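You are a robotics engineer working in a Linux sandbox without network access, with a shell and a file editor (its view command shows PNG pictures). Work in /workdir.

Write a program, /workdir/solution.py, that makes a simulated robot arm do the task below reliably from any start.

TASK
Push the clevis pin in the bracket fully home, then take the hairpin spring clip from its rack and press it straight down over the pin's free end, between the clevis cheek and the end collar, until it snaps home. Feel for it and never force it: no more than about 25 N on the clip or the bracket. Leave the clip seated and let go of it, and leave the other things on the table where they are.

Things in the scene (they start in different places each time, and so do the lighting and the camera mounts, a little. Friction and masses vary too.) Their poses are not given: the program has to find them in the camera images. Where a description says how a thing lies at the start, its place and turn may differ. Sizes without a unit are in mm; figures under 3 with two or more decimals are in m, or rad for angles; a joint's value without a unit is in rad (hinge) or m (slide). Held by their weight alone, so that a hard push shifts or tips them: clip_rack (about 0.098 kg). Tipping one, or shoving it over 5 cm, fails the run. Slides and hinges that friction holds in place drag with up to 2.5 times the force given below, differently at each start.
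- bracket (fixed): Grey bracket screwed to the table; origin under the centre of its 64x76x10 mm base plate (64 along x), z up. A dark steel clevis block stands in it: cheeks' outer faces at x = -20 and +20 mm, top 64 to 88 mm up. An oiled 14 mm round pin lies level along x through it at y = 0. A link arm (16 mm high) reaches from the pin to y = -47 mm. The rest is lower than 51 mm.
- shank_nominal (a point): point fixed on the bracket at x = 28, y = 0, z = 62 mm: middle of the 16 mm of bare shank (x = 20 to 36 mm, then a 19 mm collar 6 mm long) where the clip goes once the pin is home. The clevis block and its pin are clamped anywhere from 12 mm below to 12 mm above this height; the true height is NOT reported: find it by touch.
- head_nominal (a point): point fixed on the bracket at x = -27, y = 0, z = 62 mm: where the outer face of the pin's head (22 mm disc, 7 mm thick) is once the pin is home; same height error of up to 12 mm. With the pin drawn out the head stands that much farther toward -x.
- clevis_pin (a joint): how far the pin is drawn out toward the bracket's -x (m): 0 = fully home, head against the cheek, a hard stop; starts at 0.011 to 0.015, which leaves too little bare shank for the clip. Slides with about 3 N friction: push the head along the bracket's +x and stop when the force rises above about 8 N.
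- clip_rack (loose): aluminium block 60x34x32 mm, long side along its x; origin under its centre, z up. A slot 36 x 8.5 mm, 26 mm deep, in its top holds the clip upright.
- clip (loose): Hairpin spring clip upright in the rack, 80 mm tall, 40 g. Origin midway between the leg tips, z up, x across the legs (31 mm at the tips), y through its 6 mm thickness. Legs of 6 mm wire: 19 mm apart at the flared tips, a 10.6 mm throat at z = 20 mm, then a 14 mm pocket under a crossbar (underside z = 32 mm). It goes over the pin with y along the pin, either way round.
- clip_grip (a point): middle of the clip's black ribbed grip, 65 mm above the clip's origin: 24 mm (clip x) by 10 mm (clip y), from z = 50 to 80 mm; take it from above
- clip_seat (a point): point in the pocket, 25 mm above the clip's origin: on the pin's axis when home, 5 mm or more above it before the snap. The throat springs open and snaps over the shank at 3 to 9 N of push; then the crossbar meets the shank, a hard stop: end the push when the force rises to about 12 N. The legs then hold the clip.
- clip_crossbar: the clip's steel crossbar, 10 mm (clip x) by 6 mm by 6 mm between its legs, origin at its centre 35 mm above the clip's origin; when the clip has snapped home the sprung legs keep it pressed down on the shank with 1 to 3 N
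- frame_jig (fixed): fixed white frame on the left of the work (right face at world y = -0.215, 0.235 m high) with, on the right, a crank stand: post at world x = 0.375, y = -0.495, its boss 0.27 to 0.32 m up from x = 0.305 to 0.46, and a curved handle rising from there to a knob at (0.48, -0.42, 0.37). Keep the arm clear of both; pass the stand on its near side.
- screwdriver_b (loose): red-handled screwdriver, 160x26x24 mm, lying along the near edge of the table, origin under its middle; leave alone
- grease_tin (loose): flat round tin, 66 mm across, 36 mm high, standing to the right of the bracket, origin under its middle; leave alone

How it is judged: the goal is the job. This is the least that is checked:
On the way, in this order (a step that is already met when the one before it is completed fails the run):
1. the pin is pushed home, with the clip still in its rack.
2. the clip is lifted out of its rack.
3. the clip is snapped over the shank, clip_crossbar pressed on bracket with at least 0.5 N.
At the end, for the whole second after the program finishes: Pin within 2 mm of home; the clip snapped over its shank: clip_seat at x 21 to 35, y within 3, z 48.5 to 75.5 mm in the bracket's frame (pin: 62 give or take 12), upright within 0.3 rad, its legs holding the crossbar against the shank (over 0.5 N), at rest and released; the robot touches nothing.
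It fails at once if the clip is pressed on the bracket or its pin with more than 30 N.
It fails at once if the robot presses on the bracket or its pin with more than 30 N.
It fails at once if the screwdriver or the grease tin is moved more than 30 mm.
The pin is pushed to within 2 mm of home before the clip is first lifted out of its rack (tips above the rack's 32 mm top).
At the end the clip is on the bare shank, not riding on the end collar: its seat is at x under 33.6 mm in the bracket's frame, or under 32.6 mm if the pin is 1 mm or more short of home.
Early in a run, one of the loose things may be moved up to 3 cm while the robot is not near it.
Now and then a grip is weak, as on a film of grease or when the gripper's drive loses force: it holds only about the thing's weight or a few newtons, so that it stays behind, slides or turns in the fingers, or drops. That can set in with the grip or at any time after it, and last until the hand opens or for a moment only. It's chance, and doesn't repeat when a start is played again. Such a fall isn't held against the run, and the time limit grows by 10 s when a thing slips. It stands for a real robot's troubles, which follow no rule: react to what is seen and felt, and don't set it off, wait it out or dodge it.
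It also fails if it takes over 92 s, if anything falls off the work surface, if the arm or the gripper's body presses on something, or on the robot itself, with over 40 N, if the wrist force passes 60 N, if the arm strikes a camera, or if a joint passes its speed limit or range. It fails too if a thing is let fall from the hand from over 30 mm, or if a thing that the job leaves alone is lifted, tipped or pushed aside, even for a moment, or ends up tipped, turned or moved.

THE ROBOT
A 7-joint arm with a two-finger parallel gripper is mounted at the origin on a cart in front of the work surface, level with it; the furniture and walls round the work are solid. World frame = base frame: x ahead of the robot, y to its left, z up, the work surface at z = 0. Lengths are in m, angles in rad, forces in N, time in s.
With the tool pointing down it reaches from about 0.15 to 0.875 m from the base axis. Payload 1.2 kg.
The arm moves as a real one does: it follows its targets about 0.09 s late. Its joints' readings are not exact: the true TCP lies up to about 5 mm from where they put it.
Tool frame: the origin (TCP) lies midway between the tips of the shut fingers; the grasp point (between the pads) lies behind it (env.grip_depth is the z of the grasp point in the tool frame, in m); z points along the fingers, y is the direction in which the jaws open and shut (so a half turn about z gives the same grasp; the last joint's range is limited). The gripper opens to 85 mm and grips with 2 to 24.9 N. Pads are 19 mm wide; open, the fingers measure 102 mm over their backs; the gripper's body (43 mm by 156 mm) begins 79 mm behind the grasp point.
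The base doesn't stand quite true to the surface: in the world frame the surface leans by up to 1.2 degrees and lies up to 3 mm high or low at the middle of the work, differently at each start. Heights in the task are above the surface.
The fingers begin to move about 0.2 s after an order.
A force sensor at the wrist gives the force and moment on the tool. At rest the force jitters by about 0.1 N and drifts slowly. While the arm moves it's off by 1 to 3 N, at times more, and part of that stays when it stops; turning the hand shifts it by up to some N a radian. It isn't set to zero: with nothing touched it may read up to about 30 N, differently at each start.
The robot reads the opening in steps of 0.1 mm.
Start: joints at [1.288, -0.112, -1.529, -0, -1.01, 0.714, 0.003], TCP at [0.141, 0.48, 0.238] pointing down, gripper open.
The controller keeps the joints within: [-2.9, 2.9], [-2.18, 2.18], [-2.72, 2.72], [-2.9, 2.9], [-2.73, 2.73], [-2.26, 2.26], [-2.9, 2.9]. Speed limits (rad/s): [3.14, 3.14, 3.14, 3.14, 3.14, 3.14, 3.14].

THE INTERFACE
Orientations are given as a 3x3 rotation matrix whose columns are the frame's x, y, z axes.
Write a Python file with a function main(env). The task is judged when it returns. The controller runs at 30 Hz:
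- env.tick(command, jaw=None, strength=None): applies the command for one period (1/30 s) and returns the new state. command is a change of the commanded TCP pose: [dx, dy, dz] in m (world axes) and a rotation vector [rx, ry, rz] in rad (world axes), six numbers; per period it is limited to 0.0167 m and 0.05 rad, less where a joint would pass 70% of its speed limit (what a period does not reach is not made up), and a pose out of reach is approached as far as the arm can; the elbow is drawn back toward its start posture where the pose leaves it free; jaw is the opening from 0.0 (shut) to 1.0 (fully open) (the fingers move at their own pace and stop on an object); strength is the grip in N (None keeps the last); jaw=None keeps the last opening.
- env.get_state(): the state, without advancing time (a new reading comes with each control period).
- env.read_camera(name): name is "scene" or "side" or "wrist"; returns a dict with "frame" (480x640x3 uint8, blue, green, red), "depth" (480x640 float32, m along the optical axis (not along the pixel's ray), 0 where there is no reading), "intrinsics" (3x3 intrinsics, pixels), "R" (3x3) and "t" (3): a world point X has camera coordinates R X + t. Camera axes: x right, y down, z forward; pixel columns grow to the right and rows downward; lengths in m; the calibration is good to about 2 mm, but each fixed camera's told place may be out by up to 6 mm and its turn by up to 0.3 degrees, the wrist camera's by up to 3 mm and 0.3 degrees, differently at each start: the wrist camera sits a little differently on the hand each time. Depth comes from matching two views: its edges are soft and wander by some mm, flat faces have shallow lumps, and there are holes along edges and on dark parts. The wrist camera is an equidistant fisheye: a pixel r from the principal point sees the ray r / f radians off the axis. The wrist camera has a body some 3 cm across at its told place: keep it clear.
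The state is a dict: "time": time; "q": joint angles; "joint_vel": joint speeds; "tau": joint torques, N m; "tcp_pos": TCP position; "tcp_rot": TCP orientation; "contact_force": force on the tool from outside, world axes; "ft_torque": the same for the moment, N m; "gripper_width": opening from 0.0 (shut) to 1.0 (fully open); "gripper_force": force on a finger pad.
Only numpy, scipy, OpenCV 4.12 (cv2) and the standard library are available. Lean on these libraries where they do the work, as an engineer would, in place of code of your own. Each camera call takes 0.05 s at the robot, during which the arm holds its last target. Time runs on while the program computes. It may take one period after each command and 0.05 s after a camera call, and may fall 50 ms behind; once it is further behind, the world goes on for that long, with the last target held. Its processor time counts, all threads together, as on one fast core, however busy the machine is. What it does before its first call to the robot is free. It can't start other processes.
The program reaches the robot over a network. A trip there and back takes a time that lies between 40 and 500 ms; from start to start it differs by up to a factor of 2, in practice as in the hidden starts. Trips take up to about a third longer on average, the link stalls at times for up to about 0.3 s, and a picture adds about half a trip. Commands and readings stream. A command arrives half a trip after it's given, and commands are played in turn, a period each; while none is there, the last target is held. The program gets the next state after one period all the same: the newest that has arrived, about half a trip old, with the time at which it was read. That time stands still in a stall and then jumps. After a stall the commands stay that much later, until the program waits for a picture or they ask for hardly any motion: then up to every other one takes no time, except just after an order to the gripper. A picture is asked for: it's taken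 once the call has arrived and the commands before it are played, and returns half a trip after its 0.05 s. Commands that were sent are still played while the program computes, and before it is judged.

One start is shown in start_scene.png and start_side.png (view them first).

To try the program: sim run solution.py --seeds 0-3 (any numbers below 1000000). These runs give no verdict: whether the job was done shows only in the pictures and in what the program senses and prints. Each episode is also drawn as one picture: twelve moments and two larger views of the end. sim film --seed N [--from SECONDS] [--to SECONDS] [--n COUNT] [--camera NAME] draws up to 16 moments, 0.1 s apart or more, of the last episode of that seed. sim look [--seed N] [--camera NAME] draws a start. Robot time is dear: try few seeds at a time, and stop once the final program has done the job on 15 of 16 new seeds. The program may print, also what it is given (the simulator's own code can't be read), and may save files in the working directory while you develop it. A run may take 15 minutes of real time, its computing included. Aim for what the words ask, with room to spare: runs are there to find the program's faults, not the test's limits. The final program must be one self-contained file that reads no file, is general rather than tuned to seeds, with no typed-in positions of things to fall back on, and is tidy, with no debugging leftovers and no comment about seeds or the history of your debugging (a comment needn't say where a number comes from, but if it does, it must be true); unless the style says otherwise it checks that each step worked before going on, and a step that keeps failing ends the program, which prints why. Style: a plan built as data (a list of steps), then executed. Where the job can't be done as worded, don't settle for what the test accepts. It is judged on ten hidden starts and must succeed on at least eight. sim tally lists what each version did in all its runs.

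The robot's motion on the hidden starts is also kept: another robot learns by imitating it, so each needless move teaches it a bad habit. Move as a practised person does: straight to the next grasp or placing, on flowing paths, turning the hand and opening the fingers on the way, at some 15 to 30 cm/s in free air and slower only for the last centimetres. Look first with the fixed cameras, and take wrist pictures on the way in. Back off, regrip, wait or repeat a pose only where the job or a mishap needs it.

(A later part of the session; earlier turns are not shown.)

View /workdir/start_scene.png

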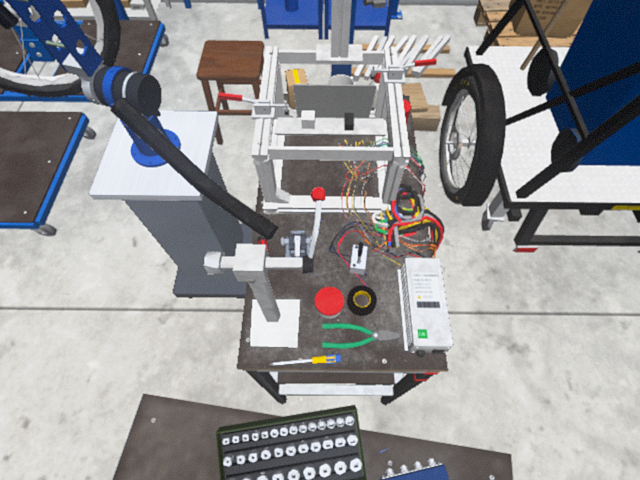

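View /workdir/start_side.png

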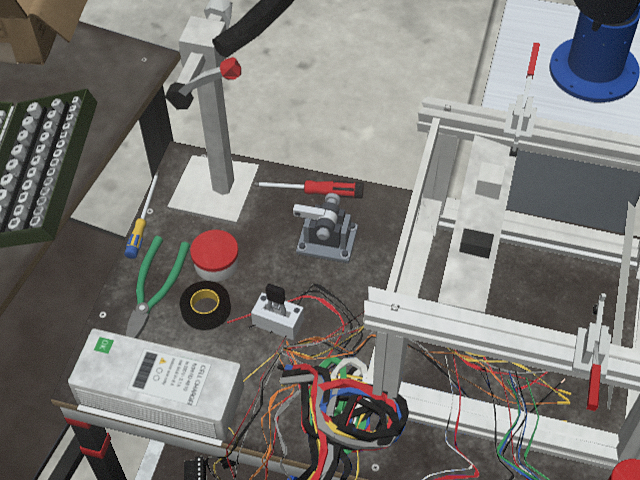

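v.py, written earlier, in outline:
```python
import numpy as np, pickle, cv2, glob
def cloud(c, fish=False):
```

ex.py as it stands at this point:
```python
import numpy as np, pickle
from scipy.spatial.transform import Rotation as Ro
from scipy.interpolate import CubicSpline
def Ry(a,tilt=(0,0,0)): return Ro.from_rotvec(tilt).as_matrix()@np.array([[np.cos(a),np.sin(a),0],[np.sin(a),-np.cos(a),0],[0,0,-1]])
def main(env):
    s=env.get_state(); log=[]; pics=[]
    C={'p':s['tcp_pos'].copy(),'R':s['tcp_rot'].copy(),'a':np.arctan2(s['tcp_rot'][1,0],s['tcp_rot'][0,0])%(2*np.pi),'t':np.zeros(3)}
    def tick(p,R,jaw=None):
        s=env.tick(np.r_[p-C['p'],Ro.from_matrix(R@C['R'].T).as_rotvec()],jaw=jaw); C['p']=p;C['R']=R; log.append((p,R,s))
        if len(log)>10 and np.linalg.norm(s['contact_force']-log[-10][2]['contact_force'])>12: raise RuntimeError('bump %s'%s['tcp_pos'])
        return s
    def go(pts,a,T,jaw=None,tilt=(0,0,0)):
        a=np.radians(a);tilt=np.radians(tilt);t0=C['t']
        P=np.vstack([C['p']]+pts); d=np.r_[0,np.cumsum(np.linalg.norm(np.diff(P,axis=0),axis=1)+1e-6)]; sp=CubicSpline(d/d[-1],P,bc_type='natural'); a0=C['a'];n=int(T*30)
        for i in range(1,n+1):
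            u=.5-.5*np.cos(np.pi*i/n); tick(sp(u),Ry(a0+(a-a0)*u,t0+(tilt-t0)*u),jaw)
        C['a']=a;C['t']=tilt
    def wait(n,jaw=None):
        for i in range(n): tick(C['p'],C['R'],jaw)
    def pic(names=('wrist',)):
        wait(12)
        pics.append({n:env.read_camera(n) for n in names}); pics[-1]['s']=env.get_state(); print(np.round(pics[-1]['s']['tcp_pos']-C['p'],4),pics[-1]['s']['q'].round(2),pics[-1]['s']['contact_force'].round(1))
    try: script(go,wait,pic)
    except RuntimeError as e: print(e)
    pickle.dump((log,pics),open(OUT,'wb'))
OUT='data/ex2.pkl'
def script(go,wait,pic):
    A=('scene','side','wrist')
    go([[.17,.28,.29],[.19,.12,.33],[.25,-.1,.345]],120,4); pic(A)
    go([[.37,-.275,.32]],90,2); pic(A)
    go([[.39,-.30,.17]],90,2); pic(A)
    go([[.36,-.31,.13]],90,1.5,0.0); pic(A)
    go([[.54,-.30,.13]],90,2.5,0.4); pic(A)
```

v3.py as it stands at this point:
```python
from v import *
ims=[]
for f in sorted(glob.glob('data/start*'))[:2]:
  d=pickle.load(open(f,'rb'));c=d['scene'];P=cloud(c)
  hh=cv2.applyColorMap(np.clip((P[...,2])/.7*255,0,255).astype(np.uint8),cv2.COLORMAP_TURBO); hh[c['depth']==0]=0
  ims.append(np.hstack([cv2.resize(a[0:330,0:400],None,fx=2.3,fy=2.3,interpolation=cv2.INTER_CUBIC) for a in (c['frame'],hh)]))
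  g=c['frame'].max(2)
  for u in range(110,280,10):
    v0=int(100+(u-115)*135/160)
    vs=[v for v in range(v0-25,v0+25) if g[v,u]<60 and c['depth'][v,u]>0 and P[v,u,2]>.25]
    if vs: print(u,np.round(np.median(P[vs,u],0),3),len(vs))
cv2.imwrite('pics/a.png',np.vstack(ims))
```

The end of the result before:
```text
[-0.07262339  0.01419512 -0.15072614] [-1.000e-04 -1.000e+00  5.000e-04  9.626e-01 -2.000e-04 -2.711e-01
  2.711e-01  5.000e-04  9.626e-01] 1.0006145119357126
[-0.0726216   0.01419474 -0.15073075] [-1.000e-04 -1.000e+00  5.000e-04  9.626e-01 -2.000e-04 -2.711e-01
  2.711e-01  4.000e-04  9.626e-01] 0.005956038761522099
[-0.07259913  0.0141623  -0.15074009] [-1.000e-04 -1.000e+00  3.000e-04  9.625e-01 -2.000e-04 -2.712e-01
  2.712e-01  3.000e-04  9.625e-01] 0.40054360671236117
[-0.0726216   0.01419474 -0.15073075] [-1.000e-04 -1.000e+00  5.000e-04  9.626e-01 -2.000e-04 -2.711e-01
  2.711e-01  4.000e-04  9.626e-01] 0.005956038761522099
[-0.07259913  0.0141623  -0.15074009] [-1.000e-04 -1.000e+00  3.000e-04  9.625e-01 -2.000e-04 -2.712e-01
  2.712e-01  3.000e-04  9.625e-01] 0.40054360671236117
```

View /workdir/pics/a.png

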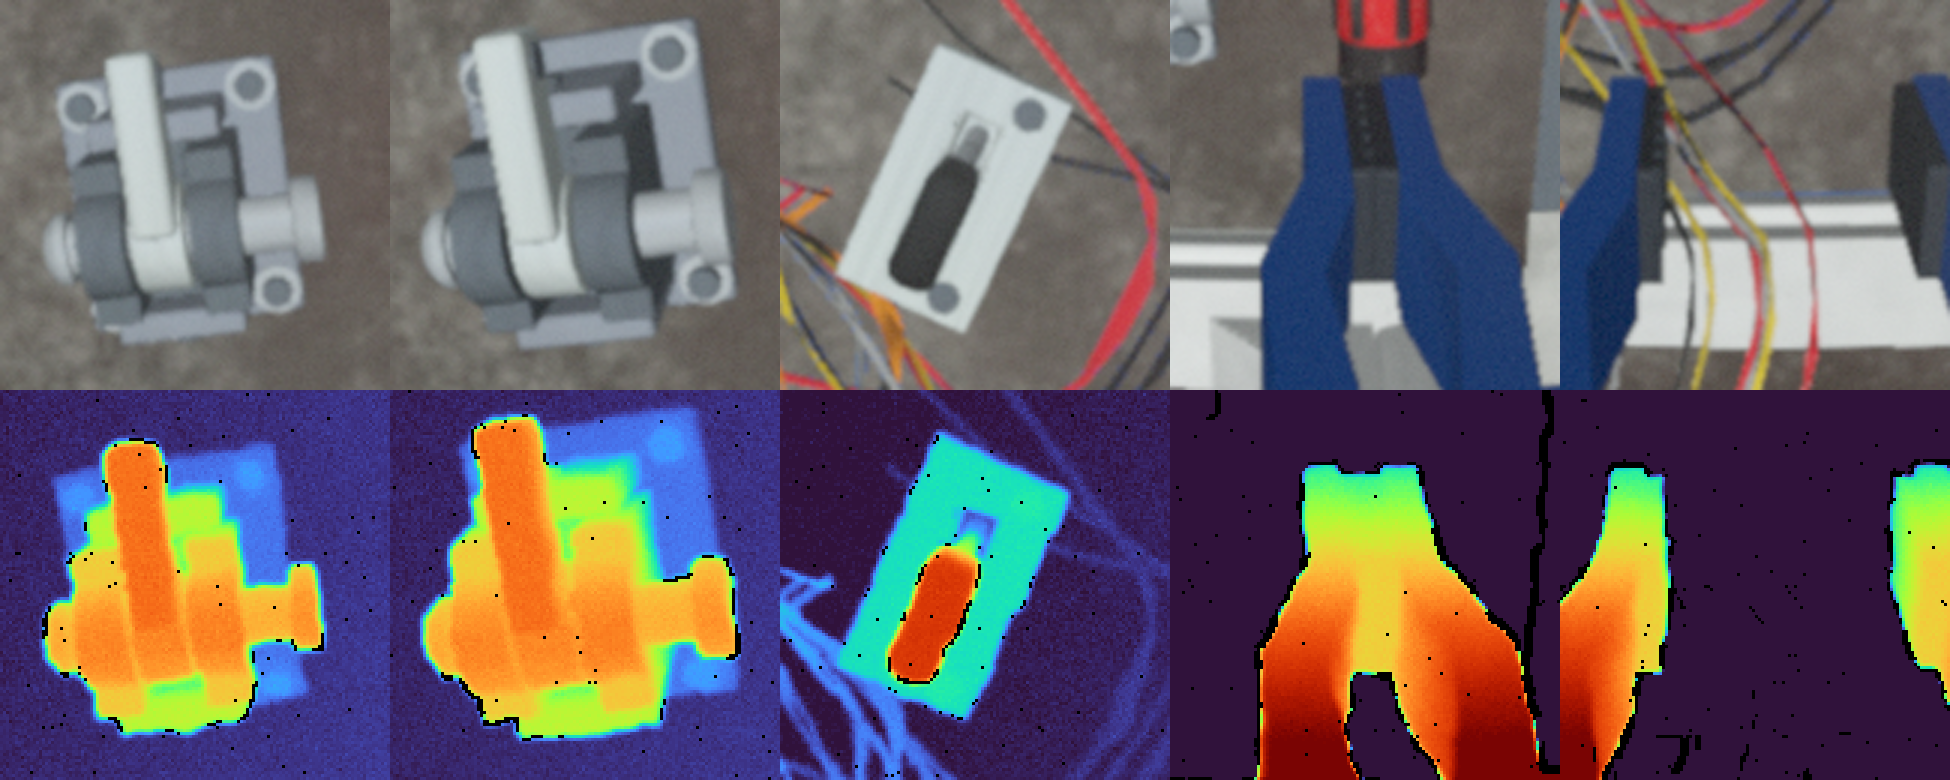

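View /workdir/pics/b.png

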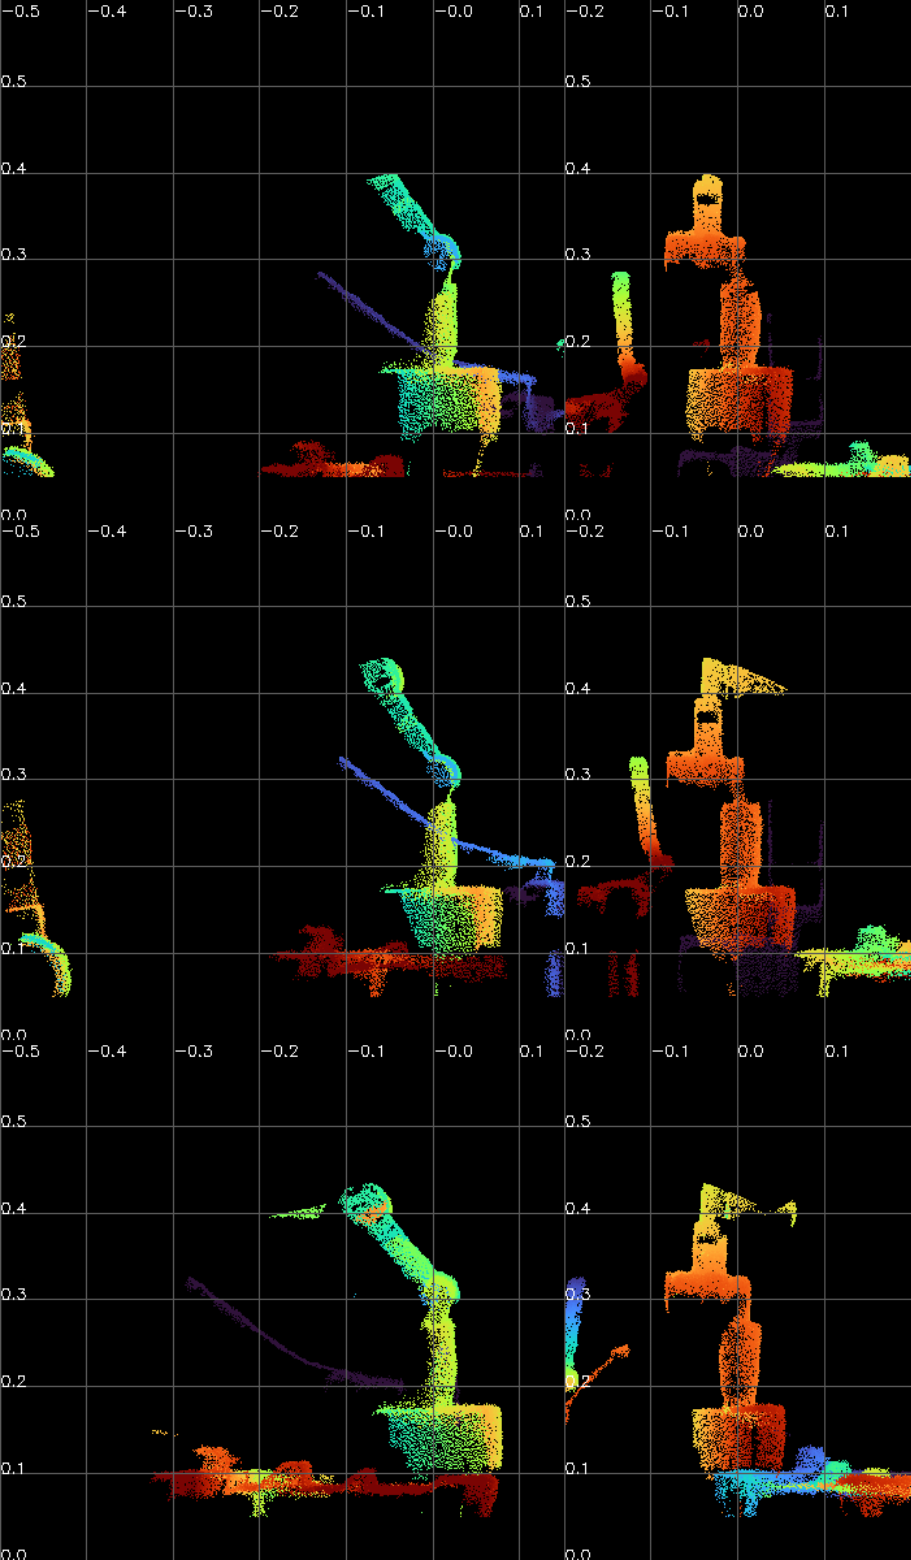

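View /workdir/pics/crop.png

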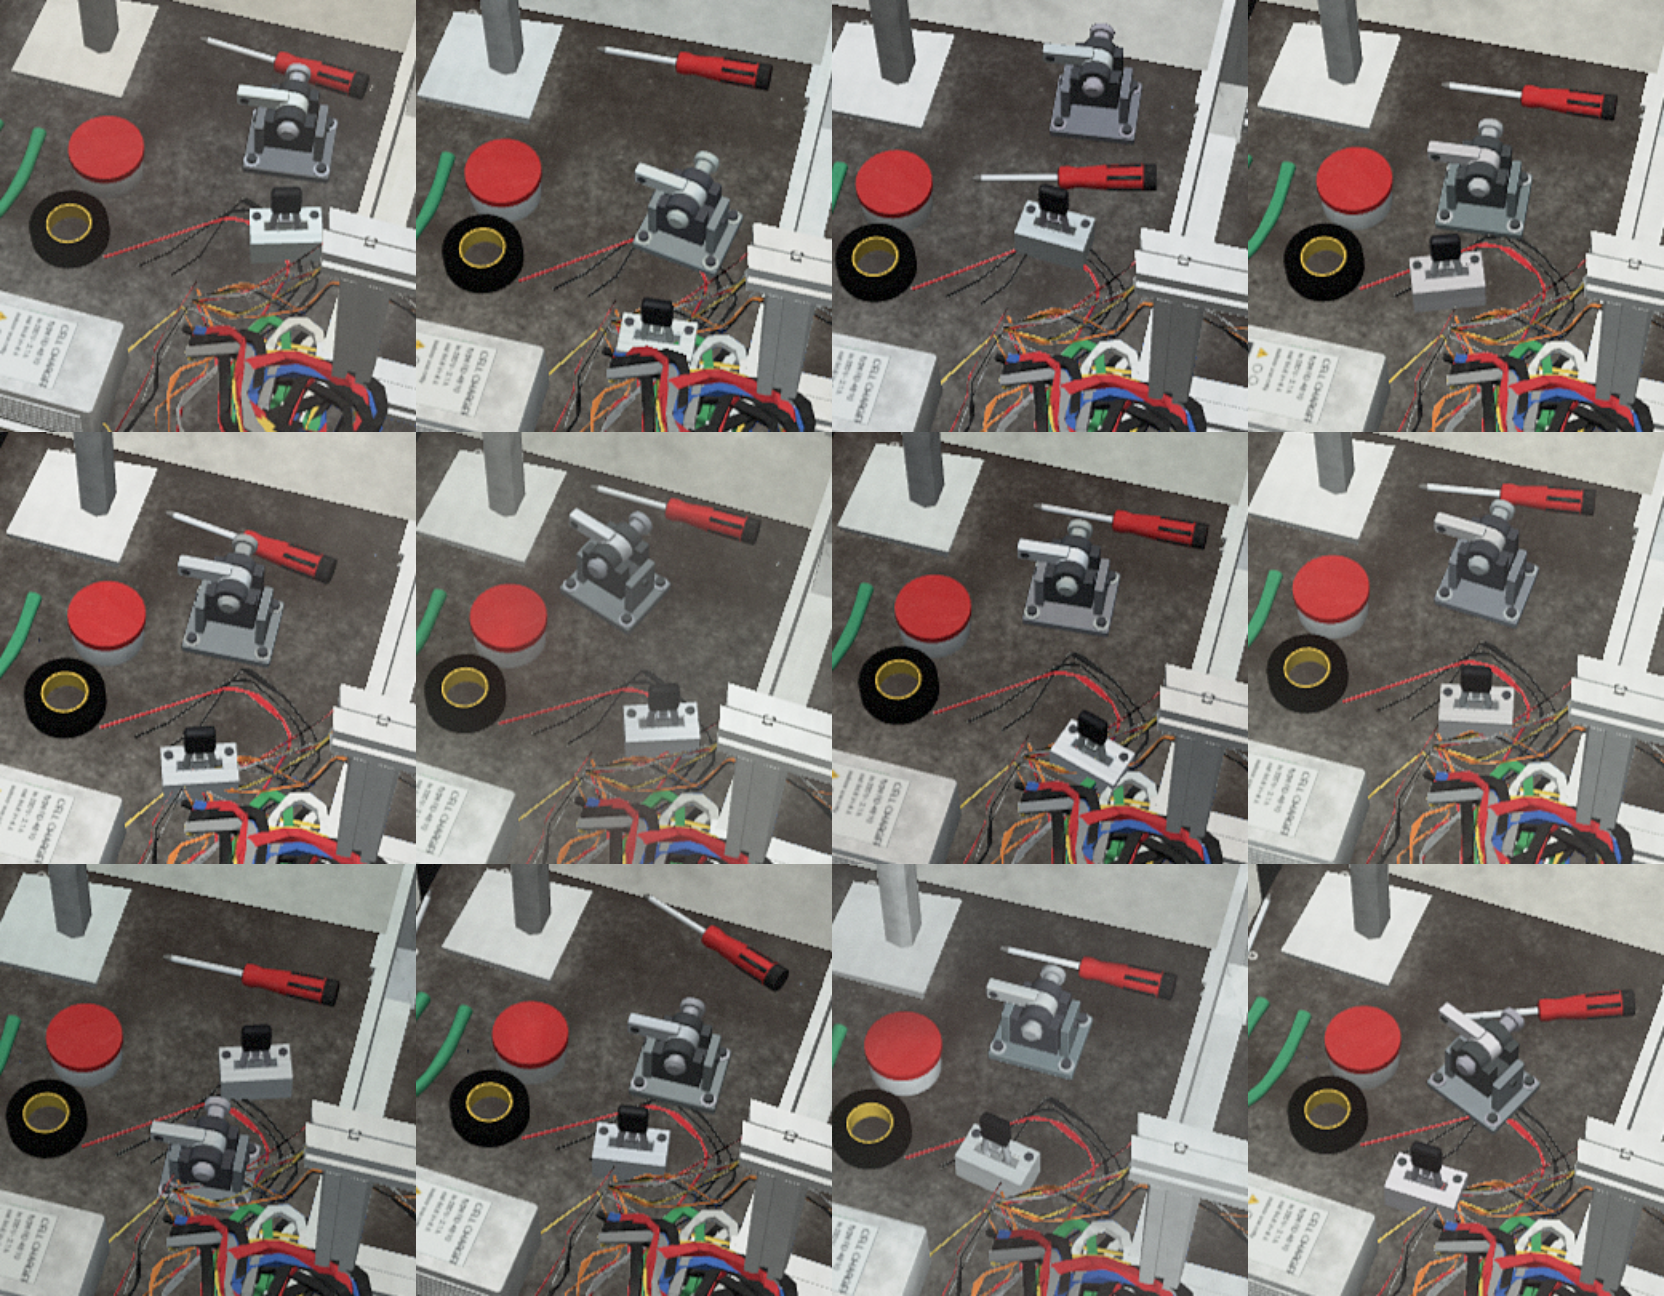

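```bash
cd /workdir; cat > v6.py <<'E'
from v import *
log,pics=pickle.load(open('data/ex2.pkl','rb'))
def plot(q,a,b,c,ra,rb,cr,s=6):
    im=np.zeros((int((ra[1]-ra[0])*s),int((rb[1]-rb[0])*s),3),np.uint8)
    for x in range(ra[0],ra[1],10): cv2.line(im,(0,(ra[1]-x)*s),(2000,(ra[1]-x)*s),(70,70,70));cv2.putText(im,'%d'%x,(0,(ra[1]-x)*s),0,.4,(255,255,255))
    for y in range(rb[0],rb[1],10): cv2.line(im,((y-rb[0])*s,0),((y-rb[0])*s,2000),(70,70,70));cv2.putText(im,'%d'%y,((y-rb[0])*s,12),0,.4,(255,255,255))
    q=q[np.argsort(q[:,c])]
    col=cv2.applyColorMap(np.clip((q[:,c]-cr[0])/(cr[1]-cr[0])*255,10,255).astype(np.uint8)[:,None],cv2.COLORMAP_TURBO)[:,0]
    for p,k in zip(q,col): cv2.circle(im,(int((p[b]-rb[0])*s),int((ra[1]-p[a])*s)),1,k.tolist(),-1)
    return im
if __name__=='__main__':
  Q=[]
  for p in pics[2:]:
    c=p['wrist'];P=cloud(c,True);g=cv2.morphologyEx(c['depth'],cv2.MORPH_GRADIENT,np.ones((3,3)));m=(c['depth']>0)&(g<.005);Q.append(P[m])
  q=np.vstack(Q)*1000
  t=q[(abs(q[:,0]-420)<70)&(abs(q[:,1]+320)<70)&(q[:,2]<3)&(q[:,2]>-10)];z0=np.median(t[:,2]);print(z0)
  q[:,2]-=z0
  k=q[(abs(q[:,0]-420)<45)&(abs(q[:,1]+320)<60)&(q[:,2]>7)&(q[:,2]<95)];r=cv2.minAreaRect(k[k[:,2]<12][:,:2].astype(np.float32));print(r)
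  a=np.radians((r[2]+45)%90-45);R=np.array([[np.cos(a),-np.sin(a),0],[np.sin(a),np.cos(a),0],[0,0,1]])
  L=(q-[*r[0],0])@R;L=L[(abs(L[:,0])<50)&(abs(L[:,1])<55)&(L[:,2]<95)&(L[:,2]>3)]
  ims=[plot(L,1,0,2,(-50,50),(-50,50),(0,90)),plot(L,2,0,1,(0,100),(-50,50),(-50,50)),plot(L,2,1,0,(0,100),(-50,50),(-50,50))]
  c=pics[3]['wrist'];s=pics[3]['s'];P=cloud(c,True);g=cv2.morphologyEx(c['depth'],cv2.MORPH_GRADIENT,np.ones((3,3)));m=(c['depth']>0)&(g<.005)
  F=(P[m]-s['tcp_pos'])@s['tcp_rot']*1000;F=F[(abs(F[:,0])<30)&(abs(F[:,1])<50)&(F[:,2]<10)]
  im2=[plot(F,2,1,0,(-90,10),(-50,50),(-20,20)),plot(F,2,0,1,(-90,10),(-50,50),(-20,20)),plot(L[abs(L[:,1])<3],2,0,1,(0,100),(-50,50),(-5,5))]
  cv2.imwrite('pics/a.png',np.vstack([np.hstack(ims),np.hstack(im2)]))
E
python3 v6.py
```

View /workdir/pics/a.png

```text
-1.2198412627308617
((431.3046569824219, -302.95916748046875), (63.89591598510742, 75.15243530273438), 5.9727277755737305)
```

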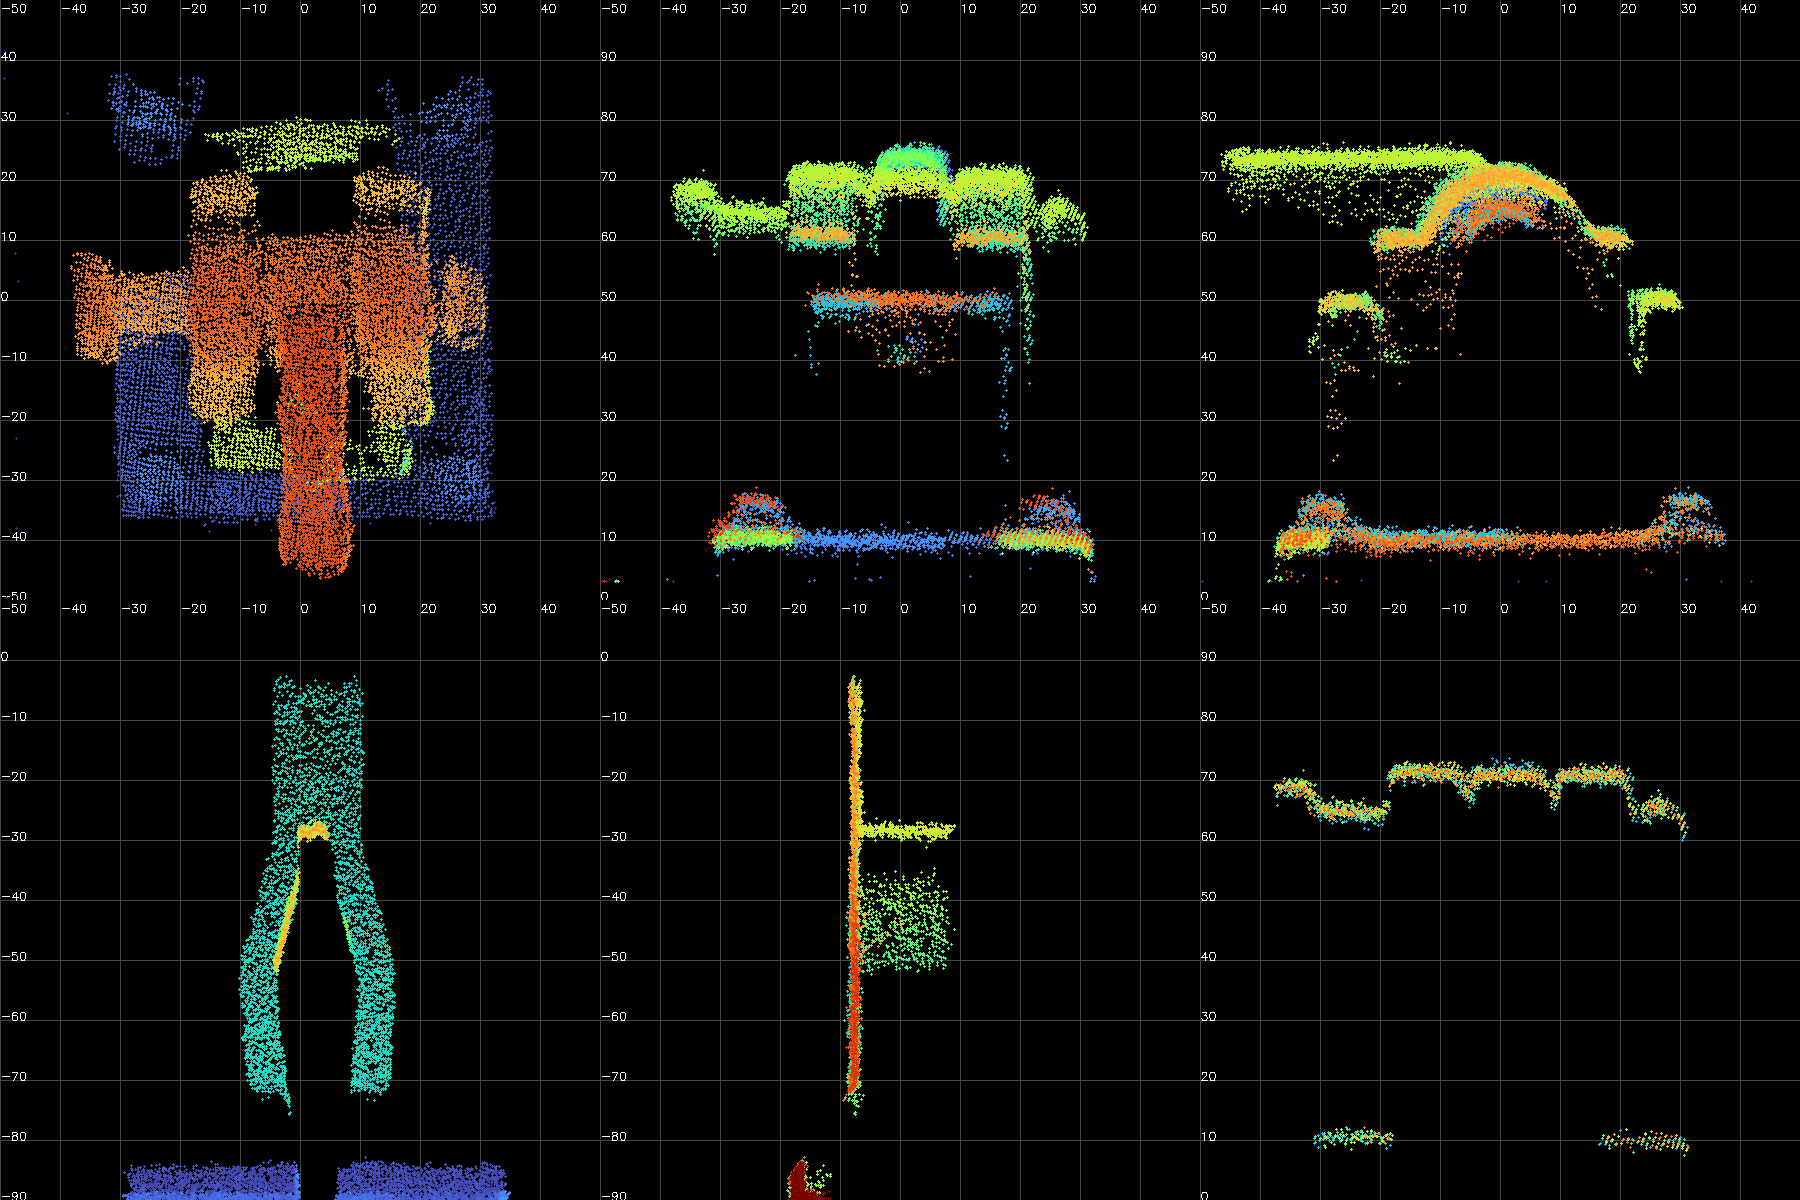

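```bash
cd /workdir; cat > v7.py <<'E'
from v import *
from scipy.spatial.transform import Rotation as Ro
np.set_printoptions(precision=2,suppress=True,linewidth=200)
log,pics=pickle.load(open('data/ex2.pkl','rb'))
for i,(p,R,s) in enumerate(log):
    if i<14 or i%8==0 or 262<i<280: print(i,'%.3f'%s['time'],(s['tcp_pos']-p)*1000,np.degrees(Ro.from_matrix(s['tcp_rot']@R.T).as_rotvec()),s['contact_force'],s['ft_torque'],'%.2f %.1f'%(s['gripper_width'],s['gripper_force']))
E
python3 v7.py
cat > perc.py <<'E'
"""Push the clevis pin home, then snap the hairpin clip over its free end."""
from dataclasses import dataclass

import cv2
import numpy as np
from scipy.interpolate import CubicSpline
from scipy.optimize import least_squares
from scipy.spatial import cKDTree
from scipy.spatial.transform import Rotation

MM = 1e-3
DT = 1 / 30
UP = np.array([0.0, 0.0, 1.0])

# The strip of table between the white frame and the crank stand: (x, y) low and high.
BAY = np.array([[0.29, -0.43], [0.71, -0.225]])


class StepFailed(Exception):
    """A step did not do what it should have."""


def turn(axis, angle):
    return Rotation.from_rotvec(np.multiply(axis, angle)).as_matrix()


@dataclass
class Frame:
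    """A pose in the world. Local coordinates are in mm, world coordinates in m."""
    pos: np.ndarray
    rot: np.ndarray

    def at(self, x, y, z):
        return self.pos + self.rot @ np.array([x, y, z]) * MM

    def local(self, points):
        return (points - self.pos) @ self.rot / MM

    def moved(self, x=0.0, y=0.0, z=0.0, yaw=0.0):
        return Frame(self.at(x, y, z), self.rot @ turn(UP, yaw))


# ---------------------------------------------------------------- perception

def point_cloud(shot, max_step, fisheye=False):
    """World points of a depth picture, without holes and depth edges."""
    depth, K = shot["depth"], shot["intrinsics"]
    step = cv2.morphologyEx(depth, cv2.MORPH_GRADIENT, np.ones((3, 3), np.uint8))
    v, u = np.nonzero((depth > 0) & (step < max_step))
    x, y = (u - K[0, 2]) / K[0, 0], (v - K[1, 2]) / K[1, 1]
    if fisheye:
        angle = np.hypot(x, y) + 1e-9
        stretch = np.tan(angle) / angle
        x, y = x * stretch, y * stretch
    z = depth[v, u]
    return (np.column_stack([x * z, y * z, z]) - shot["t"]) @ shot["R"]


def thin(points, count):
    return points[::max(1, len(points) // count)]


def in_bay(points, margin=0.0):
    return np.all((points[:, :2] > BAY[0] - margin) & (points[:, :2] < BAY[1] + margin), axis=1)


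def find_table(points):
    """Frame on the table top, under the world origin."""
    points = thin(points[in_bay(points, 0.05) & (abs(points[:, 2]) < 0.025)], 4000)
    A = np.column_stack([points[:, :2], np.ones(len(points))])
    plane = np.array([0, 0, np.percentile(points[:, 2], 35)])
    for band in (8, 5, 3, 2, 2):
        near = abs(A @ plane - points[:, 2]) < band * MM
        plane = np.linalg.lstsq(A[near], points[near, 2], rcond=None)[0]
    lean = Rotation.from_rotvec([plane[1], -plane[0], 0]).as_matrix()
    return Frame(plane[2] * UP, lean)


# Top views for the coarse search: ((x0, x1, y0, y1), (lowest, highest), weight) in mm.
# A later patch covers an earlier one.
BRACKET_TOP = [((-44, 44, -50, 50), (-5, 14), 0.5), ((-32, 32, -38, 38), (7, 20), 1),
               ((-42, 32, -11, 11), (7, 88), 0), ((-23, 23, -32, 32), (15, 90), 1),
               ((-19, 19, -14, 14), (54, 92), 3), ((-6, 6, -47, 0), (56, 92), 3)]
RACK_TOP = [((-42, 42, -29, 29), (-5, 16), 0.7), ((-32, 32, -20, 20), (5, 38), 0.3),
            ((-28, 28, -15, 15), (26, 38), 2), ((-17, 17, -10, 10), (26, 92), 0.3),
            ((-11, 11, -5, 5), (55, 92), 4)]


def search(points, table, patches, yaws):
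    """Best place and turn for a top view in the bay's height map, and the share of it that agrees."""
    cell, half = 3.0, 20
    low = BAY[0] / MM - half * cell
    size = ((BAY[1] - BAY[0]) / MM / cell).astype(int) + 2 * half
    local = table.local(points)
    index = np.round((local[:, :2] - low) / cell).astype(int)
    keep = np.all((index >= 0) & (index < size), axis=1) & (local[:, 2] < 100)
    height = np.full(size, -np.inf)
    np.maximum.at(height, tuple(index[keep].T), local[keep, 2])
    votes = [np.where(height < -20, 0, np.where((height > lo) & (height < hi), 1, -1)).astype(np.float32)
             for _, (lo, hi), _ in patches]
    gx, gy = np.mgrid[-half:half + 1, -half:half + 1] * cell
    best = (-np.inf, None)
    for yaw in yaws:
        x, y = np.cos(yaw) * gx + np.sin(yaw) * gy, np.cos(yaw) * gy - np.sin(yaw) * gx
        label = np.full(gx.shape, -1)
        for k, ((x0, x1, y0, y1), _, _) in enumerate(patches):
            label[(x >= x0) & (x <= x1) & (y >= y0) & (y <= y1)] = k
        kernels = [np.float32(label == k) * patch[2] for k, patch in enumerate(patches)]
        score = sum(cv2.matchTemplate(vote, kernel, cv2.TM_CCORR)
                    for vote, kernel in zip(votes, kernels) if kernel.any()) / np.sum(kernels)
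        if score.max() > best[0]:
            spot = low + (np.array(np.unravel_index(score.argmax(), score.shape)) + half) * cell
            best = (score.max(), table.moved(*spot, yaw=yaw))
    return best[1], best[0]


def box(x, y, z, hx, hy, hz):
    """Signed distance to a box round the origin with the given half sizes."""
    a, b, c = abs(x) - hx, abs(y) - hy, abs(z) - hz
    outside = np.sqrt(np.maximum(a, 0) ** 2 + np.maximum(b, 0) ** 2 + np.maximum(c, 0) ** 2)
    return outside + np.minimum(np.maximum(np.maximum(a, b), c), 0)


def rod(x, r, half_length, radius):
    """Signed distance to a cylinder, from the distances along and off its axis."""
    a, b = abs(x) - half_length, r - radius
    return np.hypot(np.maximum(a, 0), np.maximum(b, 0)) + np.minimum(np.maximum(a, b), 0)


def bracket_distance(points, height, drawn):
    """Signed distance (mm) to the bracket with its pin at `height`, `drawn` out."""
    x, y, z = points.T
    w = z - height
    r = np.hypot(y, w)
    return np.minimum.reduce([
        box(x, y, z - 5, 32, 38, 5),                      # base plate
        rod(z - 13, np.hypot(abs(x) - 25, abs(y) - 31), 3, 4.5),  # screws
        box(x, abs(y) - 26, z - 30, 16.5, 4, 20),         # guides
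        box(abs(x) - 13.7, y, w + 20, 6.3, 22, 23),       # cheeks
        rod(abs(x) - 13.7, r, 6.3, 14),                   # their round tops
        rod(x, r, 6, 13.5),                               # link eye
        box(x, y + 25, w - 8.5, 6, 22, 8),                # link arm
        rod(x + drawn + 23.5, r, 3.5, 11),                # head
        rod(x + drawn - 8, r, 28, 7),                     # shank
        rod(x + drawn - 39, r, 3, 9.5)])                  # collar


def fit(residuals, start):
    """Robust least squares in mm; returns the parameters and the share of points that fit."""
    for scale in (3.0, 0.8):
        result = least_squares(residuals, start, loss="cauchy", f_scale=scale, max_nfev=12,
                               xtol=1e-4, ftol=1e-3)
        start = result.x
    return result.x, np.mean(abs(result.fun) < 1.5)


def fit_bracket(points, guess, drawn):
    """Refine the bracket's frame; returns it, the pin's height, its draw and the quality of fit."""
    local = guess.local(points)
    local = local[(abs(local[:, 0] + 2) < 52) & (abs(local[:, 1] + 4) < 52)
                  & (local[:, 2] > 5) & (local[:, 2] < 100)]
    upper, lower = local[local[:, 2] > 40], local[local[:, 2] < 20]
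    if len(upper) < 300:
        raise StepFailed("the bracket is not in view")
    top = np.percentile(upper[:, 2], 90)
    local = np.vstack([thin(upper, 1800), thin(lower, 500)])

    def residuals(p):
        return bracket_distance((local - p[:3]) @ turn(UP, p[3] / 40), p[4], p[5])

    p, quality = fit(residuals, [0, 0, 0, 0, top - 16, drawn])
    return guess.moved(*p[:3], yaw=p[3] / 40), p[4], p[5], quality
E
cat > t1.py <<'E'
from perc import *
import pickle,glob,time
np.set_printoptions(precision=1,suppress=True,linewidth=200)
def yaw(f): return np.degrees(np.arctan2(f.rot[1,0],f.rot[0,0]))
for f in sorted(glob.glob('data/start*')):
    d=pickle.load(open(f,'rb'));t=time.process_time()
    P=point_cloud(d['side'],.02);T=find_table(P);P=P[in_bay(P,.06)]
    b,sb=search(P,T,BRACKET_TOP,np.radians(np.arange(-180,180,10)));r,sr=search(P,T,RACK_TOP,np.radians(np.arange(0,180,10)))
    print(f[5:],T.rot[:,2]*57,b.pos*1e3,'%.0f %.2f'%(yaw(b),sb),r.pos*1e3,'%.0f %.2f'%(yaw(r),sr),b.local(r.pos),'%.2f'%(time.process_time()-t))
    if '2563' in f: B=b
log,pics=pickle.load(open('data/ex2.pkl','rb'))
for p in pics[1:]:
  for st in (.005,.015):
    t=time.process_time();P=point_cloud(p['wrist'],st,True);b,h,dr,q=fit_bracket(P,B,13);print(st,b.pos*1e3,'%.1f %.1f %.1f %.2f %.2f'%(yaw(b),h,dr,q,time.process_time()-t),find_table(P).rot[:,2]*57)
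E
OMP_NUM_THREADS=1 python3 t1.py
```

```text
0 0.000 [-0.02  0.1  -0.03] [-0.67  0.39  0.02] [  2.56 -15.62  -7.18] [ 0.02 -0.08  0.18] 1.00 0.0
1 0.000 [-0.07  0.39 -0.11] [-0.67  0.39  0.09] [  2.56 -15.62  -7.18] [ 0.02 -0.08  0.18] 1.00 0.0
2 0.033 [-0.04  0.78 -0.3 ] [-0.69  0.38  0.2 ] [  2.89 -15.88  -7.28] [ 0.   -0.11  0.18] 1.00 0.0
3 0.067 [-0.14  1.42 -0.43] [-0.69  0.38  0.35] [  3.01 -15.82  -7.15] [ 0.   -0.12  0.18] 1.00 0.0
4 0.100 [-0.43  2.35 -0.7 ] [-0.69  0.39  0.57] [  2.82 -15.62  -7.2 ] [ 0.02 -0.1   0.18] 1.00 0.0
5 0.133 [-0.4   3.61 -1.04] [-0.59  0.33  0.82] [  2.32 -15.54  -7.28] [ 0.   -0.09  0.18] 1.00 0.0
6 0.167 [-0.02  5.52 -1.16] [-0.22  0.13  1.07] [  2.95 -14.91  -6.89] [-0.   -0.11  0.18] 1.00 0.0
7 0.183 [-0.16  7.04 -1.15] [-0.1   0.07  1.38] [  3.01 -15.22  -7.14] [ 0.01 -0.1   0.18] 1.00 0.0
8 0.225 [-0.06  8.46 -0.53] [ 0.07 -0.05  1.67] [  3.26 -15.79  -7.37] [ 0.01 -0.1   0.18] 1.00 0.0
9 0.258 [-0.16  9.8  -0.33] [ 0.13 -0.11  1.99] [  3.18 -15.55  -7.55] [ 0.   -0.11  0.18] 1.00 0.0
10 0.292 [-0.52 11.21 -0.3 ] [ 0.15 -0.13  2.34] [  2.91 -15.59  -7.31] [ 0.01 -0.09  0.18] 1.00 0.0
11 0.308 [-0.87 13.03 -0.65] [ 0.16 -0.14  2.78] [  2.74 -15.57  -6.88] [-0.02 -0.09  0.18] 1.00 0.0
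12 0.358 [-0.67 14.82 -0.48] [ 0.31 -0.22  3.03] [  2.74 -15.57  -7.4 ] [ 0.   -0.1   0.18] 1.00 0.0
13 0.400 [-0.41 16.82 -0.42] [ 0.49 -0.3   3.28] [  2.96 -15.56  -6.96] [ 0.01 -0.1   0.18] 1.00 0.0
16 0.492 [-0.54 22.09 -1.15] [ 0.7  -0.41  4.33] [  2.75 -15.17  -6.89] [ 0.01 -0.1   0.18] 1.00 0.0
24 0.758 [-1.85 31.06 -3.45] [ 0.52 -0.46  6.72] [  2.84 -15.09  -8.26] [ 0.01 -0.11  0.2 ] 1.00 0.0
32 1.033 [-2.89 38.96 -5.55] [ 0.46 -0.55  8.58] [  2.04 -16.22  -6.46] [-0.02 -0.12  0.22] 1.00 0.0
40 1.300 [-3.36 46.52 -7.49] [ 0.41 -0.67 10.26] [  1.98 -15.72  -6.14] [-0.04 -0.14  0.24] 1.00 0.0
48 1.558 [-3.19 53.66 -9.47] [ 0.28 -0.75 11.89] [  1.78 -15.59  -7.24] [-0.05 -0.14  0.26] 1.00 0.0
56 1.825 [ -2.36  57.18 -10.03] [ 0.12 -0.81 12.65] [  2.31 -15.03  -6.  ] [-0.09 -0.14  0.26] 1.00 0.0
64 2.092 [-3.26 58.2  -8.2 ] [-0.05 -0.84 12.82] [  2.1  -15.56  -7.61] [-0.12 -0.14  0.26] 1.00 0.0
72 2.342 [-6.81 60.3  -5.24] [-0.23 -0.81 13.21] [  1.25 -14.82  -6.87] [-0.14 -0.14  0.24] 1.00 0.0
80 2.625 [-10.14  52.08  -1.84] [-0.44 -0.67 11.33] [  1.18 -14.81  -6.26] [-0.16 -0.12  0.2 ] 1.00 0.0
88 2.900 [-10.86  44.19   1.27] [-0.58 -0.63  9.4 ] [  0.33 -14.69  -7.09] [-0.18 -0.1   0.16] 1.00 0.0
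96 3.158 [-10.78  37.21   2.68] [-0.7  -0.49  7.48] [  1.38 -15.2   -7.21] [-0.19 -0.08  0.12] 1.00 0.0
104 3.417 [-9.14 28.94  3.29] [-0.76 -0.31  5.53] [  1.56 -14.55  -6.6 ] [-0.2  -0.08  0.1 ] 1.00 0.0
112 3.692 [-5.11 17.18  2.74] [-0.71 -0.01  2.77] [  0.09 -14.69  -7.83] [-0.21 -0.05  0.07] 1.00 0.0
120 3.958 [0.93 6.32 3.96] [-0.72 -0.09  0.53] [  0.52 -14.38  -7.97] [-0.21 -0.07  0.05] 1.00 0.0
128 4.208 [3.36 2.68 4.53] [-0.72 -0.16 -0.22] [  0.82 -14.34  -7.4 ] [-0.21 -0.05  0.04] 1.00 0.0
136 5.333 [1.75 5.52 5.12] [-0.75 -0.22  0.32] [  0.57 -14.2   -7.43] [-0.21 -0.05  0.05] 1.00 0.0
144 5.600 [-5.75 19.03  6.96] [-0.74 -0.22  2.97] [  0.34 -14.23  -7.54] [-0.23 -0.03  0.05] 1.00 0.0
152 5.867 [-12.8   27.94   8.22] [-0.74 -0.15  4.31] [  0.82 -14.14  -7.21] [-0.2  -0.04  0.03] 1.00 0.0
160 6.125 [-18.64  34.8    9.23] [-0.74 -0.02  5.35] [  0.56 -13.46  -7.29] [-0.19 -0.01  0.02] 1.00 0.0
168 6.392 [-18.78  35.37   9.25] [-0.77  0.02  5.46] [  0.48 -13.27  -7.37] [-0.2  -0.02 -0.02] 1.00 0.0
176 6.667 [-15.15  27.62   8.15] [-0.79  0.05  4.06] [  0.49 -14.42  -6.82] [-0.19 -0.01 -0.04] 1.00 0.0
184 6.933 [-9.11 17.49  6.69] [-0.78  0.16  2.21] [ -0.   -13.7   -7.24] [-0.21 -0.01 -0.07] 1.00 0.0
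192 7.175 [-0.51  7.59  5.33] [-0.76  0.18  0.63] [  0.59 -13.47  -7.5 ] [-0.2  -0.   -0.07] 1.00 0.0
200 7.450 [3.74 2.7  4.73] [-0.75  0.19 -0.2 ] [  0.98 -13.7   -7.13] [-0.2   0.01 -0.08] 1.00 0.0
208 8.542 [3.53 2.84 7.46] [-0.77  0.17 -0.19] [  0.9  -13.66  -7.16] [-0.19  0.01 -0.08] 1.00 0.0
216 8.808 [ 2.78  4.13 19.89] [-0.89  0.   -0.19] [  1.26 -13.82  -7.  ] [-0.2   0.01 -0.07] 1.00 0.0
224 9.083 [ 1.1   5.9  26.74] [-0.82  0.11 -0.19] [  1.13 -14.09  -7.18] [-0.19  0.01 -0.08] 1.00 0.0
232 9.342 [ 0.25  6.98 31.67] [-0.76  0.17 -0.18] [  0.7  -14.1   -7.08] [-0.2   0.01 -0.08] 1.00 0.0
240 9.608 [ 0.18  7.06 31.89] [-0.75  0.19 -0.18] [  0.64 -13.49  -7.05] [-0.19  0.01 -0.08] 1.00 0.0
248 9.867 [ 0.57  6.61 29.44] [-0.76  0.18 -0.18] [  1.49 -13.77  -6.85] [-0.19  0.01 -0.08] 1.00 0.0
256 10.142 [ 1.75  5.1  19.93] [-0.75  0.19 -0.18] [  1.59 -14.2   -6.78] [-0.19  0.01 -0.08] 1.00 0.0
263 10.383 [3.08 3.43 9.9 ] [-0.75  0.19 -0.18] [  1.29 -13.88  -7.15] [-0.19  0.01 -0.08] 1.00 0.0
264 10.417 [3.26 3.21 8.58] [-0.75  0.19 -0.18] [  0.93 -13.78  -7.36] [-0.2   0.01 -0.07] 1.00 0.0
265 10.442 [3.37 3.06 7.72] [-0.75  0.19 -0.18] [  1.02 -13.79  -6.76] [-0.2   0.   -0.08] 1.00 0.0
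266 10.475 [3.5  2.9  6.74] [-0.75  0.19 -0.18] [  1.37 -13.82  -7.27] [-0.2   0.   -0.08] 1.00 0.0
267 10.517 [3.63 2.74 5.8 ] [-0.75  0.19 -0.18] [  1.26 -14.    -7.31] [-0.19  0.   -0.08] 1.00 0.0
268 10.542 [3.68 2.67 5.38] [-0.75  0.19 -0.18] [  0.98 -13.79  -7.44] [-0.2   0.01 -0.08] 1.00 0.0
269 10.575 [3.73 2.61 5.01] [-0.75  0.19 -0.18] [  1.02 -13.64  -7.39] [-0.2   0.01 -0.08] 1.00 0.0
270 10.600 [3.76 2.58 4.86] [-0.75  0.19 -0.18] [  1.29 -13.69  -7.3 ] [-0.2   0.01 -0.08] 1.00 0.0
271 10.650 [3.82 2.53 4.78] [-0.76  0.18 -0.18] [  1.1  -13.67  -7.22] [-0.19  0.01 -0.08] 1.00 0.0
272 10.683 [3.87 2.49 4.81] [-0.77  0.17 -0.18] [  1.01 -13.78  -7.13] [-0.2   0.01 -0.07] 1.00 0.0
273 10.708 [3.9  2.47 4.81] [-0.77  0.17 -0.18] [  1.14 -13.7   -7.16] [-0.2   0.01 -0.08] 1.00 0.0
274 10.750 [3.89 2.48 4.8 ] [-0.77  0.17 -0.18] [  1.12 -13.61  -7.21] [-0.19  0.01 -0.08] 1.00 0.0
275 10.758 [3.89 2.48 4.8 ] [-0.77  0.17 -0.18] [  0.98 -13.66  -7.25] [-0.2   0.01 -0.08] 1.00 0.0
276 11.625 [3.85 2.54 4.65] [-0.76  0.18 -0.18] [  1.12 -13.81  -7.26] [-0.2   0.   -0.08] 1.00 0.0
277 11.650 [3.95 2.59 4.79] [-0.76  0.18 -0.18] [  1.15 -13.81  -7.23] [-0.19  0.01 -0.08] 1.00 0.0
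278 11.692 [4.12 2.66 5.04] [-0.75  0.19 -0.18] [  1.08 -13.78  -7.25] [-0.19  0.   -0.08] 1.00 0.0
279 11.733 [4.38 2.73 5.38] [-0.76  0.18 -0.18] [  1.14 -13.82  -7.29] [-0.19  0.01 -0.08] 1.00 0.0
280 11.758 [4.69 2.85 5.81] [-0.75  0.19 -0.18] [  1.18 -13.77  -7.19] [-0.19  0.01 -0.08] 1.00 0.0
288 12.025 [8.11 4.17 9.9 ] [-0.69  0.28 -0.18] [  1.58 -13.98  -7.06] [-0.19  0.01 -0.08] 0.93 0.0
296 12.300 [10.33  4.82 12.71] [-0.69  0.28 -0.18] [  1.4  -13.71  -6.8 ] [-0.19 -0.   -0.07] 0.52 0.0
304 12.558 [10.94  4.95 14.13] [-0.74  0.2  -0.19] [  1.36 -13.74  -6.84] [-0.19  0.01 -0.08] 0.12 0.0
312 12.825 [ 9.06  4.34 11.8 ] [-0.75  0.19 -0.19] [  1.05 -13.78  -7.03] [-0.2   0.   -0.08] 0.01 0.0
320 13.092 [5.74 3.22 7.32] [-0.75  0.19 -0.19] [  1.11 -13.2   -7.24] [-0.19  0.01 -0.08] 0.01 0.0
328 13.367 [3.85 2.53 4.73] [-0.76  0.18 -0.18] [  1.24 -13.62  -7.01] [-0.2   0.   -0.08] 0.01 0.0
336 14.442 [2.52 2.52 4.6 ] [-0.75  0.18 -0.18] [  1.1  -13.66  -7.23] [-0.19  0.   -0.08] 0.01 0.0
344 14.708 [-6.6   2.3   4.24] [-0.74  0.19 -0.24] [  1.26 -13.59  -7.08] [-0.19 -0.01 -0.08] 0.04 0.0
352 14.983 [-14.15   1.92   3.99] [-0.71  0.23 -0.23] [  0.96 -14.09  -6.88] [-0.2   0.01 -0.08] 0.38 0.0
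360 15.250 [-19.03   1.44   4.53] [-0.73  0.19 -0.19] [  0.75 -13.74  -7.51] [-0.2   0.   -0.08] 0.40 0.0
368 15.517 [-22.12   1.31   4.63] [-0.73  0.17 -0.17] [  0.75 -13.26  -6.97] [-0.19  0.02 -0.07] 0.40 0.0
376 15.783 [-26.02   2.08   4.77] [-0.72  0.22 -0.05] [  1.1  -13.7   -7.79] [-0.2   0.   -0.07] 0.40 0.0
384 16.042 [-26.01   0.48   4.68] [-0.76  0.21 -0.23] [  0.96 -14.08  -7.81] [-0.2   0.01 -0.07] 0.40 0.0
392 16.308 [-19.73   1.12   4.65] [-0.76  0.2  -0.19] [  1.22 -13.15  -7.25] [-0.2   0.   -0.08] 0.40 0.0
400 16.575 [-11.03   1.74   4.65] [-0.76  0.19 -0.18] [  0.98 -13.47  -7.46] [-0.2   0.   -0.07] 0.40 0.0
408 16.842 [-0.85  2.31  4.67] [-0.76  0.19 -0.18] [  1.27 -13.67  -7.6 ] [-0.19  0.   -0.08] 0.40 0.0
416 17.117 [3.68 2.54 4.69] [-0.75  0.19 -0.18] [  0.95 -13.79  -7.28] [-0.19  0.01 -0.07] 0.40 0.0
start_0_7777.pkl [-1.4 -0.1 57. ] [ 592.8 -313.     3.4] -0 0.70 [ 490.9 -355.     0.9] 90 0.67 [-102.  -42.   -0.] 0.29
start_1_2563.pkl [ 0.6 -0.5 57. ] [ 431.  -307.     1.8] 10 0.76 [ 575.  -334.     0.1] 60 0.59 [137.1 -51.6  -0. ] 0.25
start_2_8483.pkl [ 0.2 -0.5 57. ] [ 404.  -349.     4.3] -10 0.71 [ 587.  -286.     4.2] 110 0.59 [169.3  93.8  -0. ] 0.25
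start_3_631.pkl [-0.5 -1.  57. ] [ 479.  -331.    -5.1] -10 0.74 [ 587.  -298.    -3.6] 90 0.60 [100.6  51.3   0. ] 0.19
start_x_00266.pkl [ 0.1 -0.5 57. ] [ 437. -301.    2.] 10 0.70 [ 536. -280.    2.] 100 0.54 [101.1   3.5  -0. ] 0.19
start_x_03913.pkl [ 0.7 -0.6 57. ] [ 506.  -295.     9.1] -10 0.74 [ 622.9 -295.     7.8] 100 0.43 [115.2  20.3  -0. ] 0.19
start_x_03935.pkl [ 0.  -1.2 57. ] [ 377.  -309.9   -0.4] 10 0.62 [ 518.  -315.9   -0.5] 90 0.69 [137.8 -30.4  -0. ] 0.20
start_x_03951.pkl [-0.4 -0.7 57. ] [ 482. -331.   -4.] -0 0.68 [ 575.  -343.    -3.5] 110 0.63 [ 93. -12.   0.] 0.19
start_x_04607.pkl [-0.8 -1.2 57. ] [ 470.  -340.     6.6] -0 0.76 [ 617.  -325.     8.9] 110 0.61 [147.  15.  -0.] 0.19
start_x_05430.pkl [ 0.6 -0.8 57. ] [ 430.9 -363.9    4.6] -20 0.69 [ 562.9 -279.9    4.3] 110 0.64 [ 95.3 124.1   0. ] 0.21
start_x_06463.pkl [-0.9  0.2 57. ] [ 451.9 -337.     2.9] 0 0.72 [ 604.9 -280.     4.9] 80 0.47 [153.  57.   0.] 0.22
start_x_08670.pkl [ 0.6 -0.1 57. ] [ 449.  -334.    -1.8] -10 0.71 [ 578. -304.   -3.] 100 0.65 [121.8  51.9   0. ] 0.24
start_x_08808.pkl [ 0.5 -0.2 57. ] [ 590.  -301.     1.6] 10 0.62 [ 494.  -289.     2.4] 110 0.62 [-92.5  28.5  -0. ] 0.23
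start_x_10653.pkl [-0.8 -0.2 57. ] [ 485.  -319.    -4.3] 10 0.68 [ 581. -331.   -3.] 100 0.69 [ 92.5 -28.5   0. ] 0.24
start_x_12916.pkl [-0.7  0.6 57. ] [ 451.9 -349.     0.6] 0 0.56 [ 586.9 -345.9    2.3] 90 0.56 [135.   3.   0.] 0.21
start_x_19203.pkl [ 0.4 -0.  57. ] [ 500.  -346.     4.5] -20 0.71 [ 617.  -352.     3.7] 100 0.64 [112.   34.4   0. ] 0.19
0.005 [ 432.2 -299.8   -1.4] 7.5 57.0 13.4 0.93 0.14 [ 1.2 -0.4 57. ]
0.015 [ 431.9 -299.9   -1.3] 7.3 56.7 12.9 0.90 0.18 [ 1.2 -0.4 57. ]
0.005 [ 432.3 -300.8   -1.1] 7.6 57.1 12.3 0.97 0.23 [ 1.3 -0.4 57. ]
0.015 [ 432.  -300.8   -1.1] 7.4 57.0 12.7 0.96 0.25 [ 1.3 -0.4 57. ]
0.005 [ 432.5 -300.7   -1.1] 7.8 57.1 12.9 0.97 0.21 [ 1.2 -0.4 57. ]
0.015 [ 432.3 -300.7   -1. ] 7.5 56.9 12.7 0.97 0.19 [ 1.3 -0.4 57. ]
0.005 [ 431.4 -302.4   -0.9] 7.4 57.5 12.6 0.97 0.18 [ 1.3 -0.3 57. ]
0.015 [ 431.4 -302.4   -0.9] 7.3 57.5 12.5 0.95 0.18 [ 1.3 -0.4 57. ]
```

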